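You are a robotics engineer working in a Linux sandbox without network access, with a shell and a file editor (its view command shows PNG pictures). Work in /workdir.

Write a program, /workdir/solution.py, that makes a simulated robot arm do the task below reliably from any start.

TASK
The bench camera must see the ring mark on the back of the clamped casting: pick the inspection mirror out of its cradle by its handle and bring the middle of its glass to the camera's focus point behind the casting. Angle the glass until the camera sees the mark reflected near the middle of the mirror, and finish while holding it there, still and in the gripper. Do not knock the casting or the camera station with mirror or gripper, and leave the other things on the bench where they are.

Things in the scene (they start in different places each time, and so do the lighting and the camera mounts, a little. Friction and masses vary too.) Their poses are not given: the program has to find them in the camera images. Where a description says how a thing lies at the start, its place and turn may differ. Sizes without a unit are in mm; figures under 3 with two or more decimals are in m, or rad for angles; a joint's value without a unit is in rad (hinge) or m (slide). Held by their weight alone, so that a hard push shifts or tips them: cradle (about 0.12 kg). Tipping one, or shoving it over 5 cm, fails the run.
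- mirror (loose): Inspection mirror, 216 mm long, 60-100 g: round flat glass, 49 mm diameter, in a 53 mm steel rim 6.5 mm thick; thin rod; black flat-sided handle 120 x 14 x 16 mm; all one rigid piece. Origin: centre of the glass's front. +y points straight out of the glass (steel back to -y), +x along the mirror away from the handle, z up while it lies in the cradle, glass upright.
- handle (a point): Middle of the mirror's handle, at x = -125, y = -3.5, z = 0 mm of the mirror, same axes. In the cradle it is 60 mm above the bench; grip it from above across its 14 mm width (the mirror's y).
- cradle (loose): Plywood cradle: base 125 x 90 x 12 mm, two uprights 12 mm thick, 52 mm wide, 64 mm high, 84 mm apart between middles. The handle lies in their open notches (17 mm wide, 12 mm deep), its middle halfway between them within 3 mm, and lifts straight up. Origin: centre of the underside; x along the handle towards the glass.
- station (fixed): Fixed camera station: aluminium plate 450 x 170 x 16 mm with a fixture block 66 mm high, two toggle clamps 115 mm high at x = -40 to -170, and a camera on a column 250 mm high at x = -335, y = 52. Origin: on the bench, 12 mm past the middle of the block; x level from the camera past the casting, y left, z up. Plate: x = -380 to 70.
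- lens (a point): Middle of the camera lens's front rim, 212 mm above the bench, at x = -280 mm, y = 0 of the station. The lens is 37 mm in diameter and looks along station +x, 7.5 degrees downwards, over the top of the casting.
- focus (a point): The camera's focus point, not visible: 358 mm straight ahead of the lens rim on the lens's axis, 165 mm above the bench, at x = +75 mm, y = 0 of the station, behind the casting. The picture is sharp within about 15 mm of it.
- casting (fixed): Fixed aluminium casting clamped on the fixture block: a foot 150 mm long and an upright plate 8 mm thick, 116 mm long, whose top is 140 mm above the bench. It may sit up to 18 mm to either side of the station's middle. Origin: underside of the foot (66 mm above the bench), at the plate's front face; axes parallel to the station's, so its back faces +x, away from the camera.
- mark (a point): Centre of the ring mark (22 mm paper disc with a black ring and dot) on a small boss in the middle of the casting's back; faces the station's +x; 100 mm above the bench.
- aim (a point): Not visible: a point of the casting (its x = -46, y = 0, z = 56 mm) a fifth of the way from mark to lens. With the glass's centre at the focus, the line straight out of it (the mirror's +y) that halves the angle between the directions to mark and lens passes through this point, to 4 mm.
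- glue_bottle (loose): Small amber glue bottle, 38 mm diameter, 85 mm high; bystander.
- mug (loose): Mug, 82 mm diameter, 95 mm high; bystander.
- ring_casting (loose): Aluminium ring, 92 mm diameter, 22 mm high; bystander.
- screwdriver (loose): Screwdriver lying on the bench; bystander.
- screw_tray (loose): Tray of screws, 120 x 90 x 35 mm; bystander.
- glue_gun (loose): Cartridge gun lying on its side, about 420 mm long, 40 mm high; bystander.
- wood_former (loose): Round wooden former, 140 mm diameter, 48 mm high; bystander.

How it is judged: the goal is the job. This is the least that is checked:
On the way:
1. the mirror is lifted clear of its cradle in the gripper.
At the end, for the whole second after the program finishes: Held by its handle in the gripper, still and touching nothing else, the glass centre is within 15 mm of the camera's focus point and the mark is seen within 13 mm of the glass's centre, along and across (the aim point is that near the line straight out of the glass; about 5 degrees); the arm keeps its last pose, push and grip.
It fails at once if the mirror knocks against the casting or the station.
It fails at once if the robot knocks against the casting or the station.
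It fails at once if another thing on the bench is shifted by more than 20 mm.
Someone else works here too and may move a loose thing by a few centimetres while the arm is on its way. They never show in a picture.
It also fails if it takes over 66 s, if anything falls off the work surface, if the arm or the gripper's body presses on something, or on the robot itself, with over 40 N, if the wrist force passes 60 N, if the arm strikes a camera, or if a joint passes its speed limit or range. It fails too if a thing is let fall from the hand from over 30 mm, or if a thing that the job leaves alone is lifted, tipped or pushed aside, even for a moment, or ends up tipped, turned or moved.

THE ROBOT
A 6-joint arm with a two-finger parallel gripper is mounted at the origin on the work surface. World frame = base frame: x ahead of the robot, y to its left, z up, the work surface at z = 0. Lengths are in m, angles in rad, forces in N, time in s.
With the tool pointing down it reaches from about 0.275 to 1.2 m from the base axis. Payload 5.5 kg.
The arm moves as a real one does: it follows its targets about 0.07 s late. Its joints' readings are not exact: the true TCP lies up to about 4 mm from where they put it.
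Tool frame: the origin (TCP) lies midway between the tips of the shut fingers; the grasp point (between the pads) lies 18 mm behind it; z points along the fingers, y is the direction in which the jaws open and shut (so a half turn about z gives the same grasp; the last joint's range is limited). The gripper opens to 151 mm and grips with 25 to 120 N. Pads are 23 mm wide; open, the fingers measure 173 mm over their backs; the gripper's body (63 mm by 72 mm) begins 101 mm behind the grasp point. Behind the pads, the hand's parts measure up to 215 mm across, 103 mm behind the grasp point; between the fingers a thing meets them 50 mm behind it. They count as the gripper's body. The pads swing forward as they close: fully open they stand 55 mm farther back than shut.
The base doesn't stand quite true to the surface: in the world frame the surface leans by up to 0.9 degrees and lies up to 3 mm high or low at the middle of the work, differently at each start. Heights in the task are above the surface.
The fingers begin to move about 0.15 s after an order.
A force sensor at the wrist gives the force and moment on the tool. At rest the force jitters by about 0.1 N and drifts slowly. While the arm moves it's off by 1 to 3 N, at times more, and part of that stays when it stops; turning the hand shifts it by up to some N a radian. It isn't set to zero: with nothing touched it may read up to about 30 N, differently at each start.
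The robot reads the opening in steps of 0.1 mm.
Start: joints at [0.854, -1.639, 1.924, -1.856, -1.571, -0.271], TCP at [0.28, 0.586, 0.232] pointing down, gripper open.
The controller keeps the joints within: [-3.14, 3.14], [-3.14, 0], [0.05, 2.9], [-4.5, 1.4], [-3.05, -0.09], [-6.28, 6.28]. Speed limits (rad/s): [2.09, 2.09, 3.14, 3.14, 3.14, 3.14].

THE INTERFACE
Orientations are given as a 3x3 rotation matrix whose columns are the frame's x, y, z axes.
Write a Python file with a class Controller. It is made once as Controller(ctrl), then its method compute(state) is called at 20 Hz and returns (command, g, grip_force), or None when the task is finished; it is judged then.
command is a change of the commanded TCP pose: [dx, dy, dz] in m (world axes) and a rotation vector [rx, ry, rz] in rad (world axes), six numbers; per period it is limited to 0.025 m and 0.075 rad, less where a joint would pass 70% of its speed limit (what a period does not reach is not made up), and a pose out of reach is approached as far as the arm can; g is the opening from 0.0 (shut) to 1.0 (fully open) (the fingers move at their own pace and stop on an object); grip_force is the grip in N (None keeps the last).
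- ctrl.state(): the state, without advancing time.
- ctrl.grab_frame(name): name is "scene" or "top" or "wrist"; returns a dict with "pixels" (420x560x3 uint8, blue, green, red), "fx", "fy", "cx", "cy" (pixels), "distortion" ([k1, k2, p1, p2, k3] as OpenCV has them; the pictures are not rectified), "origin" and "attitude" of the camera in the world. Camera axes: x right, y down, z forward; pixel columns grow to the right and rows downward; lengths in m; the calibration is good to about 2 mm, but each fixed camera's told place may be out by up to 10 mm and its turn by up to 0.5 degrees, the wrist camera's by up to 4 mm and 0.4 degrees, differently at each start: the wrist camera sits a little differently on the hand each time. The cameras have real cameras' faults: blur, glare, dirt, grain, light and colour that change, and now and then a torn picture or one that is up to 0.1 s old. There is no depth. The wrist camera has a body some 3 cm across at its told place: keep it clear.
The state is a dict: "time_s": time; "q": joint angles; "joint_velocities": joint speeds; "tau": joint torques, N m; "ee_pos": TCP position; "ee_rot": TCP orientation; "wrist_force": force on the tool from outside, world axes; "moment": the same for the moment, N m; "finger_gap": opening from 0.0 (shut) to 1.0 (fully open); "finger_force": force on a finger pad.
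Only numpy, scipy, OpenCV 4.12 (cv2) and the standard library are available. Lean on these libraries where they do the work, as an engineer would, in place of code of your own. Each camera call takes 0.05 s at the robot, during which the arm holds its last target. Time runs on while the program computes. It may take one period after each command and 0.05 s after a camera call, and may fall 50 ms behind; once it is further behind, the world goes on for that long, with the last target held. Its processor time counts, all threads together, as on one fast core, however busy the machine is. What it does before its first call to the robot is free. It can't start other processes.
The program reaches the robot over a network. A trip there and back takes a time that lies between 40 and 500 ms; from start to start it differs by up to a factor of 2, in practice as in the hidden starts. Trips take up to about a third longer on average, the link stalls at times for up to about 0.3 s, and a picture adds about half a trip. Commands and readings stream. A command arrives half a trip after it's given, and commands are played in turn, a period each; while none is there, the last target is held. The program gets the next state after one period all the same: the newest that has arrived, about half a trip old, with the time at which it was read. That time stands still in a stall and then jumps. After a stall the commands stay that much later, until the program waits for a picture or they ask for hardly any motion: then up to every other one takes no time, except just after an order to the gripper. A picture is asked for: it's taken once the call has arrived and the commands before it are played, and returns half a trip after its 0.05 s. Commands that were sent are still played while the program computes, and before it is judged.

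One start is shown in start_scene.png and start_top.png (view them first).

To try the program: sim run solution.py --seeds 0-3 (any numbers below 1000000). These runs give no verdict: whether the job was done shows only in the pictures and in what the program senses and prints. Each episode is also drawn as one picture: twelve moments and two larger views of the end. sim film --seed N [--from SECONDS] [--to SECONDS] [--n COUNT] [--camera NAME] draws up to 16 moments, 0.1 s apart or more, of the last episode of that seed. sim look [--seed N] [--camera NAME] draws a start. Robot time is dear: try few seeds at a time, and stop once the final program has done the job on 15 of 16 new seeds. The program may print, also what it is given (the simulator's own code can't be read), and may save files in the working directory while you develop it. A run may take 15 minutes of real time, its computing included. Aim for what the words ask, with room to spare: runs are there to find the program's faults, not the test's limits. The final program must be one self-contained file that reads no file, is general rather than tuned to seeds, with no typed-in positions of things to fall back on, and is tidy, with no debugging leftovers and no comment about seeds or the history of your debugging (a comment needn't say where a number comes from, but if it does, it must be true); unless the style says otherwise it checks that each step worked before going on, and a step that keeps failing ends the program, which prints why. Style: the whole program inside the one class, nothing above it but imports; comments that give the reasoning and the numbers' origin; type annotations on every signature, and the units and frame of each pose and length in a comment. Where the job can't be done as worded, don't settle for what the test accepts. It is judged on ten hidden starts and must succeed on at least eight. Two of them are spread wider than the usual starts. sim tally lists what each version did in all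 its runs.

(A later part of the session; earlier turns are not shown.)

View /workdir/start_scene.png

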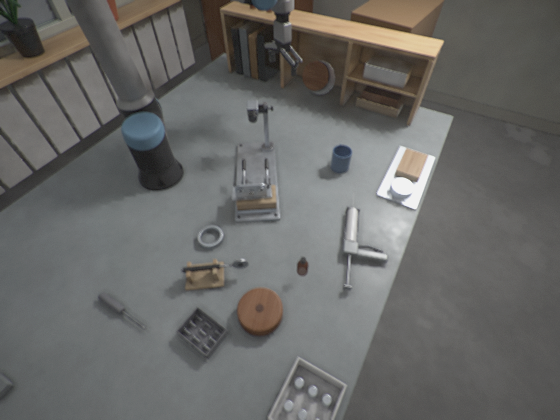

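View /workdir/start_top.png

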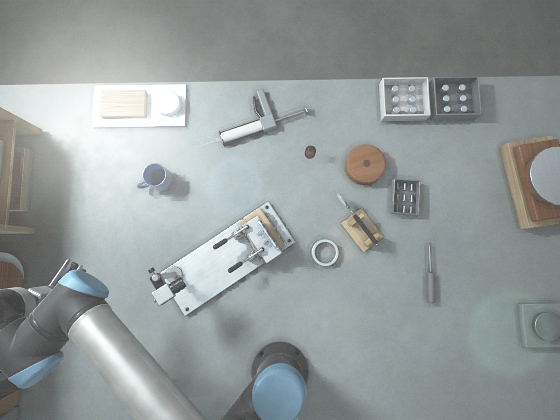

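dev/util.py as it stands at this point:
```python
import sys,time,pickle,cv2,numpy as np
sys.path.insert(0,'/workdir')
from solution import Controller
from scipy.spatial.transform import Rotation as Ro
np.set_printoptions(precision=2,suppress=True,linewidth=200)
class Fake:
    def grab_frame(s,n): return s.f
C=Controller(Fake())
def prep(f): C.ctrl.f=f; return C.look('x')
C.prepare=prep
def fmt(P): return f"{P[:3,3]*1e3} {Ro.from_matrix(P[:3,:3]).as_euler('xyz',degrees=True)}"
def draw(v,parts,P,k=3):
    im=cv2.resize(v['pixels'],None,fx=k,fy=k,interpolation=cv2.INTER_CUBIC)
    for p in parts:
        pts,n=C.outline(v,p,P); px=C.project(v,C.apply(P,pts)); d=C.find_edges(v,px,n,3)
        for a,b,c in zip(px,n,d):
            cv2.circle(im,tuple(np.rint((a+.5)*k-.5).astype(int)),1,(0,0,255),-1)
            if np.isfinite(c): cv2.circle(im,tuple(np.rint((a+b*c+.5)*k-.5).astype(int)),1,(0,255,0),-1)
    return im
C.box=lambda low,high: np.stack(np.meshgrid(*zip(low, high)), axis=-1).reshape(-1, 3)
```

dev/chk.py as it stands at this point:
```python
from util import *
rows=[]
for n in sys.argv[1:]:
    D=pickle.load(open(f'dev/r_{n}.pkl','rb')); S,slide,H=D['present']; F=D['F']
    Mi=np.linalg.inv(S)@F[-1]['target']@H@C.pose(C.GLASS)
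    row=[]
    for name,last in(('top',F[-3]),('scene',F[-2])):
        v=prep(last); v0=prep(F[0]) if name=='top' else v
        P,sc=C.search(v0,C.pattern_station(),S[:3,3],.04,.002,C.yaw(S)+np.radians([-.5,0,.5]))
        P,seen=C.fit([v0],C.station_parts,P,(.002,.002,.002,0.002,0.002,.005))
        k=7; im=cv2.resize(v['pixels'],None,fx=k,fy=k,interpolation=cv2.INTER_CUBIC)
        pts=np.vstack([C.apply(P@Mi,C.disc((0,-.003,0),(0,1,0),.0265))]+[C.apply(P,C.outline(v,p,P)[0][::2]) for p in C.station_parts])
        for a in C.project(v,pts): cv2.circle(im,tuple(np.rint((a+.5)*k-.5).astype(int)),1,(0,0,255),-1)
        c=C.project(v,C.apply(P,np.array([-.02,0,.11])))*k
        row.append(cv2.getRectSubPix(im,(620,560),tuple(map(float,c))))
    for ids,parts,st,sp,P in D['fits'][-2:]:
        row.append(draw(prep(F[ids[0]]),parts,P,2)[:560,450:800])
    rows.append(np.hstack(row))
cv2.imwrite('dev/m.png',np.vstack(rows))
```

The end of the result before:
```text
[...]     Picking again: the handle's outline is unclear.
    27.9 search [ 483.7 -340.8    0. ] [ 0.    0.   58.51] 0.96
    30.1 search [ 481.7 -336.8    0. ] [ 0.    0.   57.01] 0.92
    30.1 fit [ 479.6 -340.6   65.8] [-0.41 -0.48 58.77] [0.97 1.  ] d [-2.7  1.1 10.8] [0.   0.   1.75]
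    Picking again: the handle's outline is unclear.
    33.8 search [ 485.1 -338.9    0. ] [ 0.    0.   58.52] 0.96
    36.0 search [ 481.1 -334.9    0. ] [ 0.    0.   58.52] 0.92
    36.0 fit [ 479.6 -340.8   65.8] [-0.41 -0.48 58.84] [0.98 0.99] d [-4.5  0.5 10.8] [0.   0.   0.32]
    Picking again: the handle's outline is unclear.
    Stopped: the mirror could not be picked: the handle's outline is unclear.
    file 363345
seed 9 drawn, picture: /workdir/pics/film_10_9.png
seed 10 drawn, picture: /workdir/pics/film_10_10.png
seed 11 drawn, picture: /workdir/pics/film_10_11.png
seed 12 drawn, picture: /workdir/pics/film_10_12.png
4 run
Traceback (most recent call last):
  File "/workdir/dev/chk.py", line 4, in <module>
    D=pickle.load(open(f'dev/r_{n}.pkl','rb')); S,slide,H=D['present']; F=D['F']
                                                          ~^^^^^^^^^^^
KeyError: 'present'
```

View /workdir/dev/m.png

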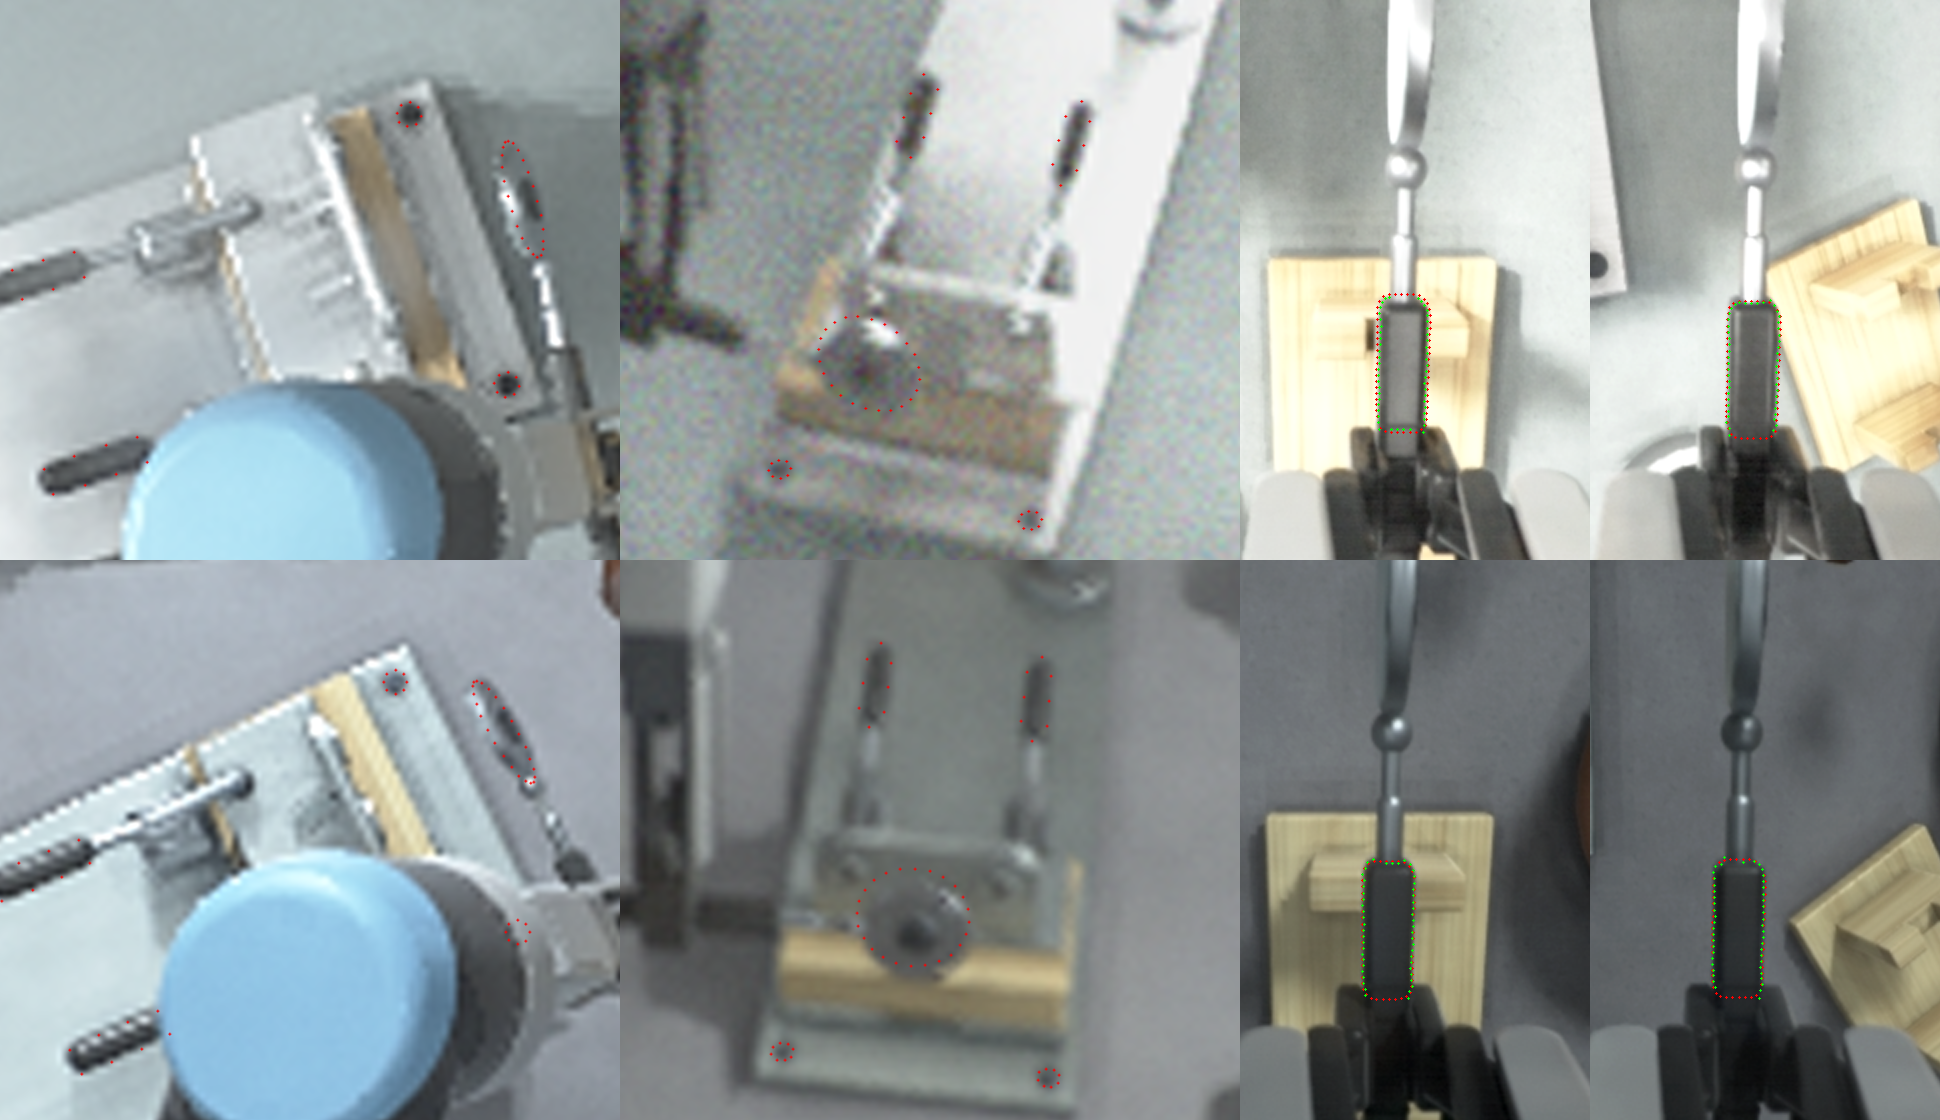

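```bash
cd /workdir; cat > dev/ba.py <<'E'
from util import *
from scipy.optimize import least_squares
for n in sys.argv[1:]:
    D=pickle.load(open(f'dev/r_{n}.pkl','rb')); S=D['fits'][0][-1]; P=D['fits'][1][-1]
    ids=[i for f in D['fits'][:4 if 'present' in D else 2] for i in f[0]]
    Fs=[D['F'][i] for i in ids]
    if n=='474102': Fs+=pickle.load(open('dev/f1.pkl','rb'))[0][3:]
    obs=[]
    for k,f in enumerate(Fs):
        v=prep(f)
        for w,T,parts,m in((0,S,C.station_parts[:5],()),(1,P,[C.handle_part],C.BY_UPRIGHTS)):
            for j,p in enumerate(parts):
                c=C.project(v,C.apply(T,p.mean(0)))
                if not(8<c[0]<552 and 8<c[1]<245): continue
                Q,seen=C.fit([v],[p],T,(.005,.005,0,0,0,0),m)
                if seen.min()<.7: continue
                pts,nn=C.outline(v,p,Q,m); px=C.project(v,C.apply(Q,pts)); e=px+C.find_edges(v,px,nn,3)[:,None]*nn
                obs.append((k,w,v,pts,nn,e,j))
    def run(sig):
        def res(x):
            y=x*sig; T=[S@C.pose(y[:3],y[3:6]),P@C.pose(y[6:9],(0,0,y[9]))]; o=[]
            Rm=Ro.from_rotvec(y[13:16]).as_matrix()
            for k,w,v,pts,nn,e,j in obs:
                u={**v,'origin':v['origin']+v['attitude']@y[10:13],'attitude':v['attitude']@Rm,'fx':v['fx']*(1+y[16]),'fy':v['fy']*(1+y[16]),'distortion':v['distortion']+[y[17],0,0,0,0]}
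                o.append(((C.project(u,C.apply(T[w],pts))-e)*nn).sum(1)+y[18+w])
            return np.nan_to_num(np.concatenate(o+[x]))
        r=least_squares(res,np.zeros(20),loss='soft_l1',f_scale=.5); y=r.x*sig
        print(f"  cost {r.cost:.0f} Sz {(S[2,3]+y[2])*1e3:.1f} Hz {(P[2,3]+y[8])*1e3:.1f} dS",y[:2]*1e3,np.degrees(y[3:6]),'cam',y[10:13]*1e3,np.degrees(y[13:16]),'f%% %.2f k1 %.3f'%(y[16]*100,y[17]))
    print(n,[(o[0],o[6] if o[1]==0 else 'H') for o in obs][:30], 'inhand',D['present'][2][:3,3]*1e3 if 'present' in D else '')
    b=[.02]*10
    run(np.array(b+[0]*8+[1,1]));run(np.array(b+[.003]*3+[.005]*3+[0,0,1,1]));run(np.array(b+[.003]*3+[.005]*3+[.01,0,1,1]));run(np.array(b+[.003]*3+[.005]*3+[.01,.03,1,1]))
E
export OMP_NUM_THREADS=1; python3 dev/ba.py 474102 141919 482728 303938 720103 363345; python3 dev/chk.py 482728 303938 720103
```

View /workdir/dev/m.png

```text
474102 [(0, 0), (0, 1), (0, 2), (0, 3), (0, 4), (0, 'H'), (1, 0), (1, 1), (1, 2), (1, 3), (1, 4), (2, 1), (2, 'H'), (3, 1), (3, 'H'), (4, 1), (4, 'H'), (5, 1), (6, 0), (6, 1), (6, 2), (6, 3), (6, 4), (6, 'H'), (7, 0), (7, 1), (7, 3), (7, 4), (8, 0), (8, 1)] inhand [ -6.83   2.47 -18.  ]
  cost 295 Sz -0.4 Hz 60.1 dS [ 0.47 -0.13] [-0.2  -0.13  0.09] cam [-0. -0. -0.] [ 0. -0.  0.] f% 0.00 k1 -0.000
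  cost 183 Sz -0.1 Hz 60.1 dS [-3.24  4.89] [-0.22 -0.38 -0.14] cam [-5.78 -6.42 -0.09] [-0.13  0.23  0.25] f% 0.00 k1 0.000
  cost 175 Sz 0.1 Hz 60.7 dS [-3.15  5.42] [-0.26 -0.2  -0.16] cam [-5.19 -7.22  2.38] [-0.19  0.16  0.26] f% -0.82 k1 0.000
  cost 173 Sz 0.1 Hz 60.7 dS [-3.23  5.  ] [-0.25 -0.19 -0.15] cam [-5.19 -6.77  2.11] [-0.19  0.15  0.25] f% -0.60 k1 -0.005
141919 [(0, 0), (0, 1), (0, 2), (0, 3), (0, 4), (1, 0), (1, 1), (1, 2), (1, 3), (1, 4), (2, 'H'), (3, 'H'), (4, 'H')] inhand [ -8.86  -1.68 -18.  ]
  cost 92 Sz -2.9 Hz 62.8 dS [ 0.17 -0.36] [-0.15  0.13 -0.01] cam [ 0. -0. -0.] [ 0. -0. -0.] f% 0.00 k1 -0.000
  cost 85 Sz -4.0 Hz 60.5 dS [-2.55 -0.52] [-0.14  0.27 -0.26] cam [-0.99 -0.38  2.18] [ 0.03 -0.2   0.19] f% 0.00 k1 -0.000
  cost 85 Sz -4.0 Hz 60.4 dS [-2.67 -0.55] [-0.14  0.28 -0.27] cam [-1.08 -0.39  2.59] [ 0.03 -0.2   0.19] f% -0.10 k1 0.000
  cost 84 Sz -3.9 Hz 60.1 dS [-2.42 -0.7 ] [-0.12  0.32 -0.25] cam [-0.86 -0.46  2.86] [-0.01 -0.19  0.15] f% -0.02 k1 -0.008
482728 [(0, 0), (0, 1), (0, 2), (0, 3), (0, 4), (1, 0), (1, 1), (1, 2), (1, 3), (1, 4), (2, 'H'), (3, 'H'), (4, 'H')] inhand [ -8.03   3.26 -18.  ]
  cost 156 Sz -4.6 Hz 64.2 dS [ 0.14 -0.89] [-0.22  0.23  0.01] cam [-0.  0.  0.] [0. 0. 0.] f% 0.00 k1 0.000
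  cost 131 Sz -5.5 Hz 62.3 dS [-4.31 -3.95] [-0.44  0.7  -0.1 ] cam [-0.53 -0.42  2.15] [-0.32 -0.4   0.05] f% 0.00 k1 0.000
  cost 129 Sz -6.0 Hz 63.1 dS [-3.42 -4.71] [-0.45  0.54 -0.04] cam [ 0.27  0.3  -2.37] [-0.3  -0.38  0.03] f% 1.19 k1 0.000
  cost 123 Sz -5.6 Hz 63.3 dS [-3.8  -6.84] [-0.52  0.85 -0.04] cam [ 0.51 -0.19 -0.17] [-0.61 -0.43 -0.03] f% 1.20 k1 -0.030
303938 [(0, 0), (0, 1), (0, 2), (0, 3), (0, 4), (1, 0), (1, 1), (1, 2), (1, 4), (2, 'H'), (3, 'H'), (4, 'H')] inhand [ -8.5   -1.26 -18.  ]
  cost 61 Sz -1.5 Hz 60.8 dS [ 0.08 -0.39] [-0.38  0.01  0.04] cam [-0. -0. -0.] [ 0.  0. -0.] f% 0.00 k1 0.000
  cost 56 Sz -0.8 Hz 61.9 dS [-0.48 -2.52] [-0.57  0.11 -0.01] cam [-0.31  0.25 -0.93] [-0.24 -0.05  0.09] f% -0.00 k1 -0.000
  cost 56 Sz -0.8 Hz 62.1 dS [-0.38 -2.59] [-0.57  0.08 -0.01] cam [-0.25  0.38 -1.68] [-0.23 -0.05  0.09] f% 0.19 k1 -0.000
  cost 56 Sz -0.7 Hz 62.0 dS [-0.45 -3.07] [-0.59  0.14 -0.  ] cam [-0.24  0.24 -0.99] [-0.3  -0.05  0.08] f% 0.14 k1 -0.006
720103 [(0, 0), (0, 1), (0, 2), (0, 3), (0, 4), (1, 0), (1, 1), (1, 2), (1, 4), (2, 'H'), (3, 'H'), (4, 'H')] inhand [ -8.09   3.54 -18.  ]
  cost 119 Sz -7.0 Hz 59.1 dS [ 0.21 -0.47] [-0.31  0.14  0.03] cam [0. 0. 0.] [0. 0. 0.] f% -0.00 k1 0.000
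  cost 48 Sz -7.2 Hz 58.2 dS [-6.58 -1.81] [-0.37  0.88  0.05] cam [-1.13 -0.33  0.77] [-0.17 -0.53 -0.23] f% 0.00 k1 -0.000
  cost 48 Sz -7.5 Hz 58.6 dS [-6.25 -2.33] [-0.39  0.8   0.07] cam [-0.79  0.24 -1.29] [-0.15 -0.52 -0.23] f% 0.57 k1 0.000
  cost 47 Sz -7.4 Hz 58.5 dS [-6.37 -2.68] [-0.41  0.86  0.07] cam [-0.76  0.12 -0.82] [-0.2  -0.54 -0.24] f% 0.54 k1 -0.004
363345 [(0, 0), (0, 1), (0, 2), (0, 3), (0, 4), (1, 0), (1, 1), (1, 2), (1, 3), (1, 4), (2, 'H'), (3, 'H')] inhand 
  cost 129 Sz -3.0 Hz 65.8 dS [ 0.15 -0.55] [-0.02  0.15 -0.04] cam [ 0. -0. -0.] [ 0. -0.  0.] f% -0.00 k1 0.000
  cost 120 Sz -5.7 Hz 61.2 dS [-1.84 -0.65] [ 0.09  0.23 -0.09] cam [-0.2  -0.54  4.58] [ 0.08 -0.12 -0.01] f% -0.00 k1 -0.000
  cost 119 Sz -5.9 Hz 62.1 dS [-1.   -0.84] [ 0.08  0.07 -0.03] cam [ 0.19 -0.23  0.66] [ 0.09 -0.07 -0.03] f% 0.94 k1 0.000
  cost 108 Sz -4.6 Hz 62.2 dS [-1.57 -4.05] [ 0.07  0.48 -0.03] cam [-0.47 -0.7   6.41] [-0.37 -0.03 -0.1 ] f% 0.52 k1 -0.051
```

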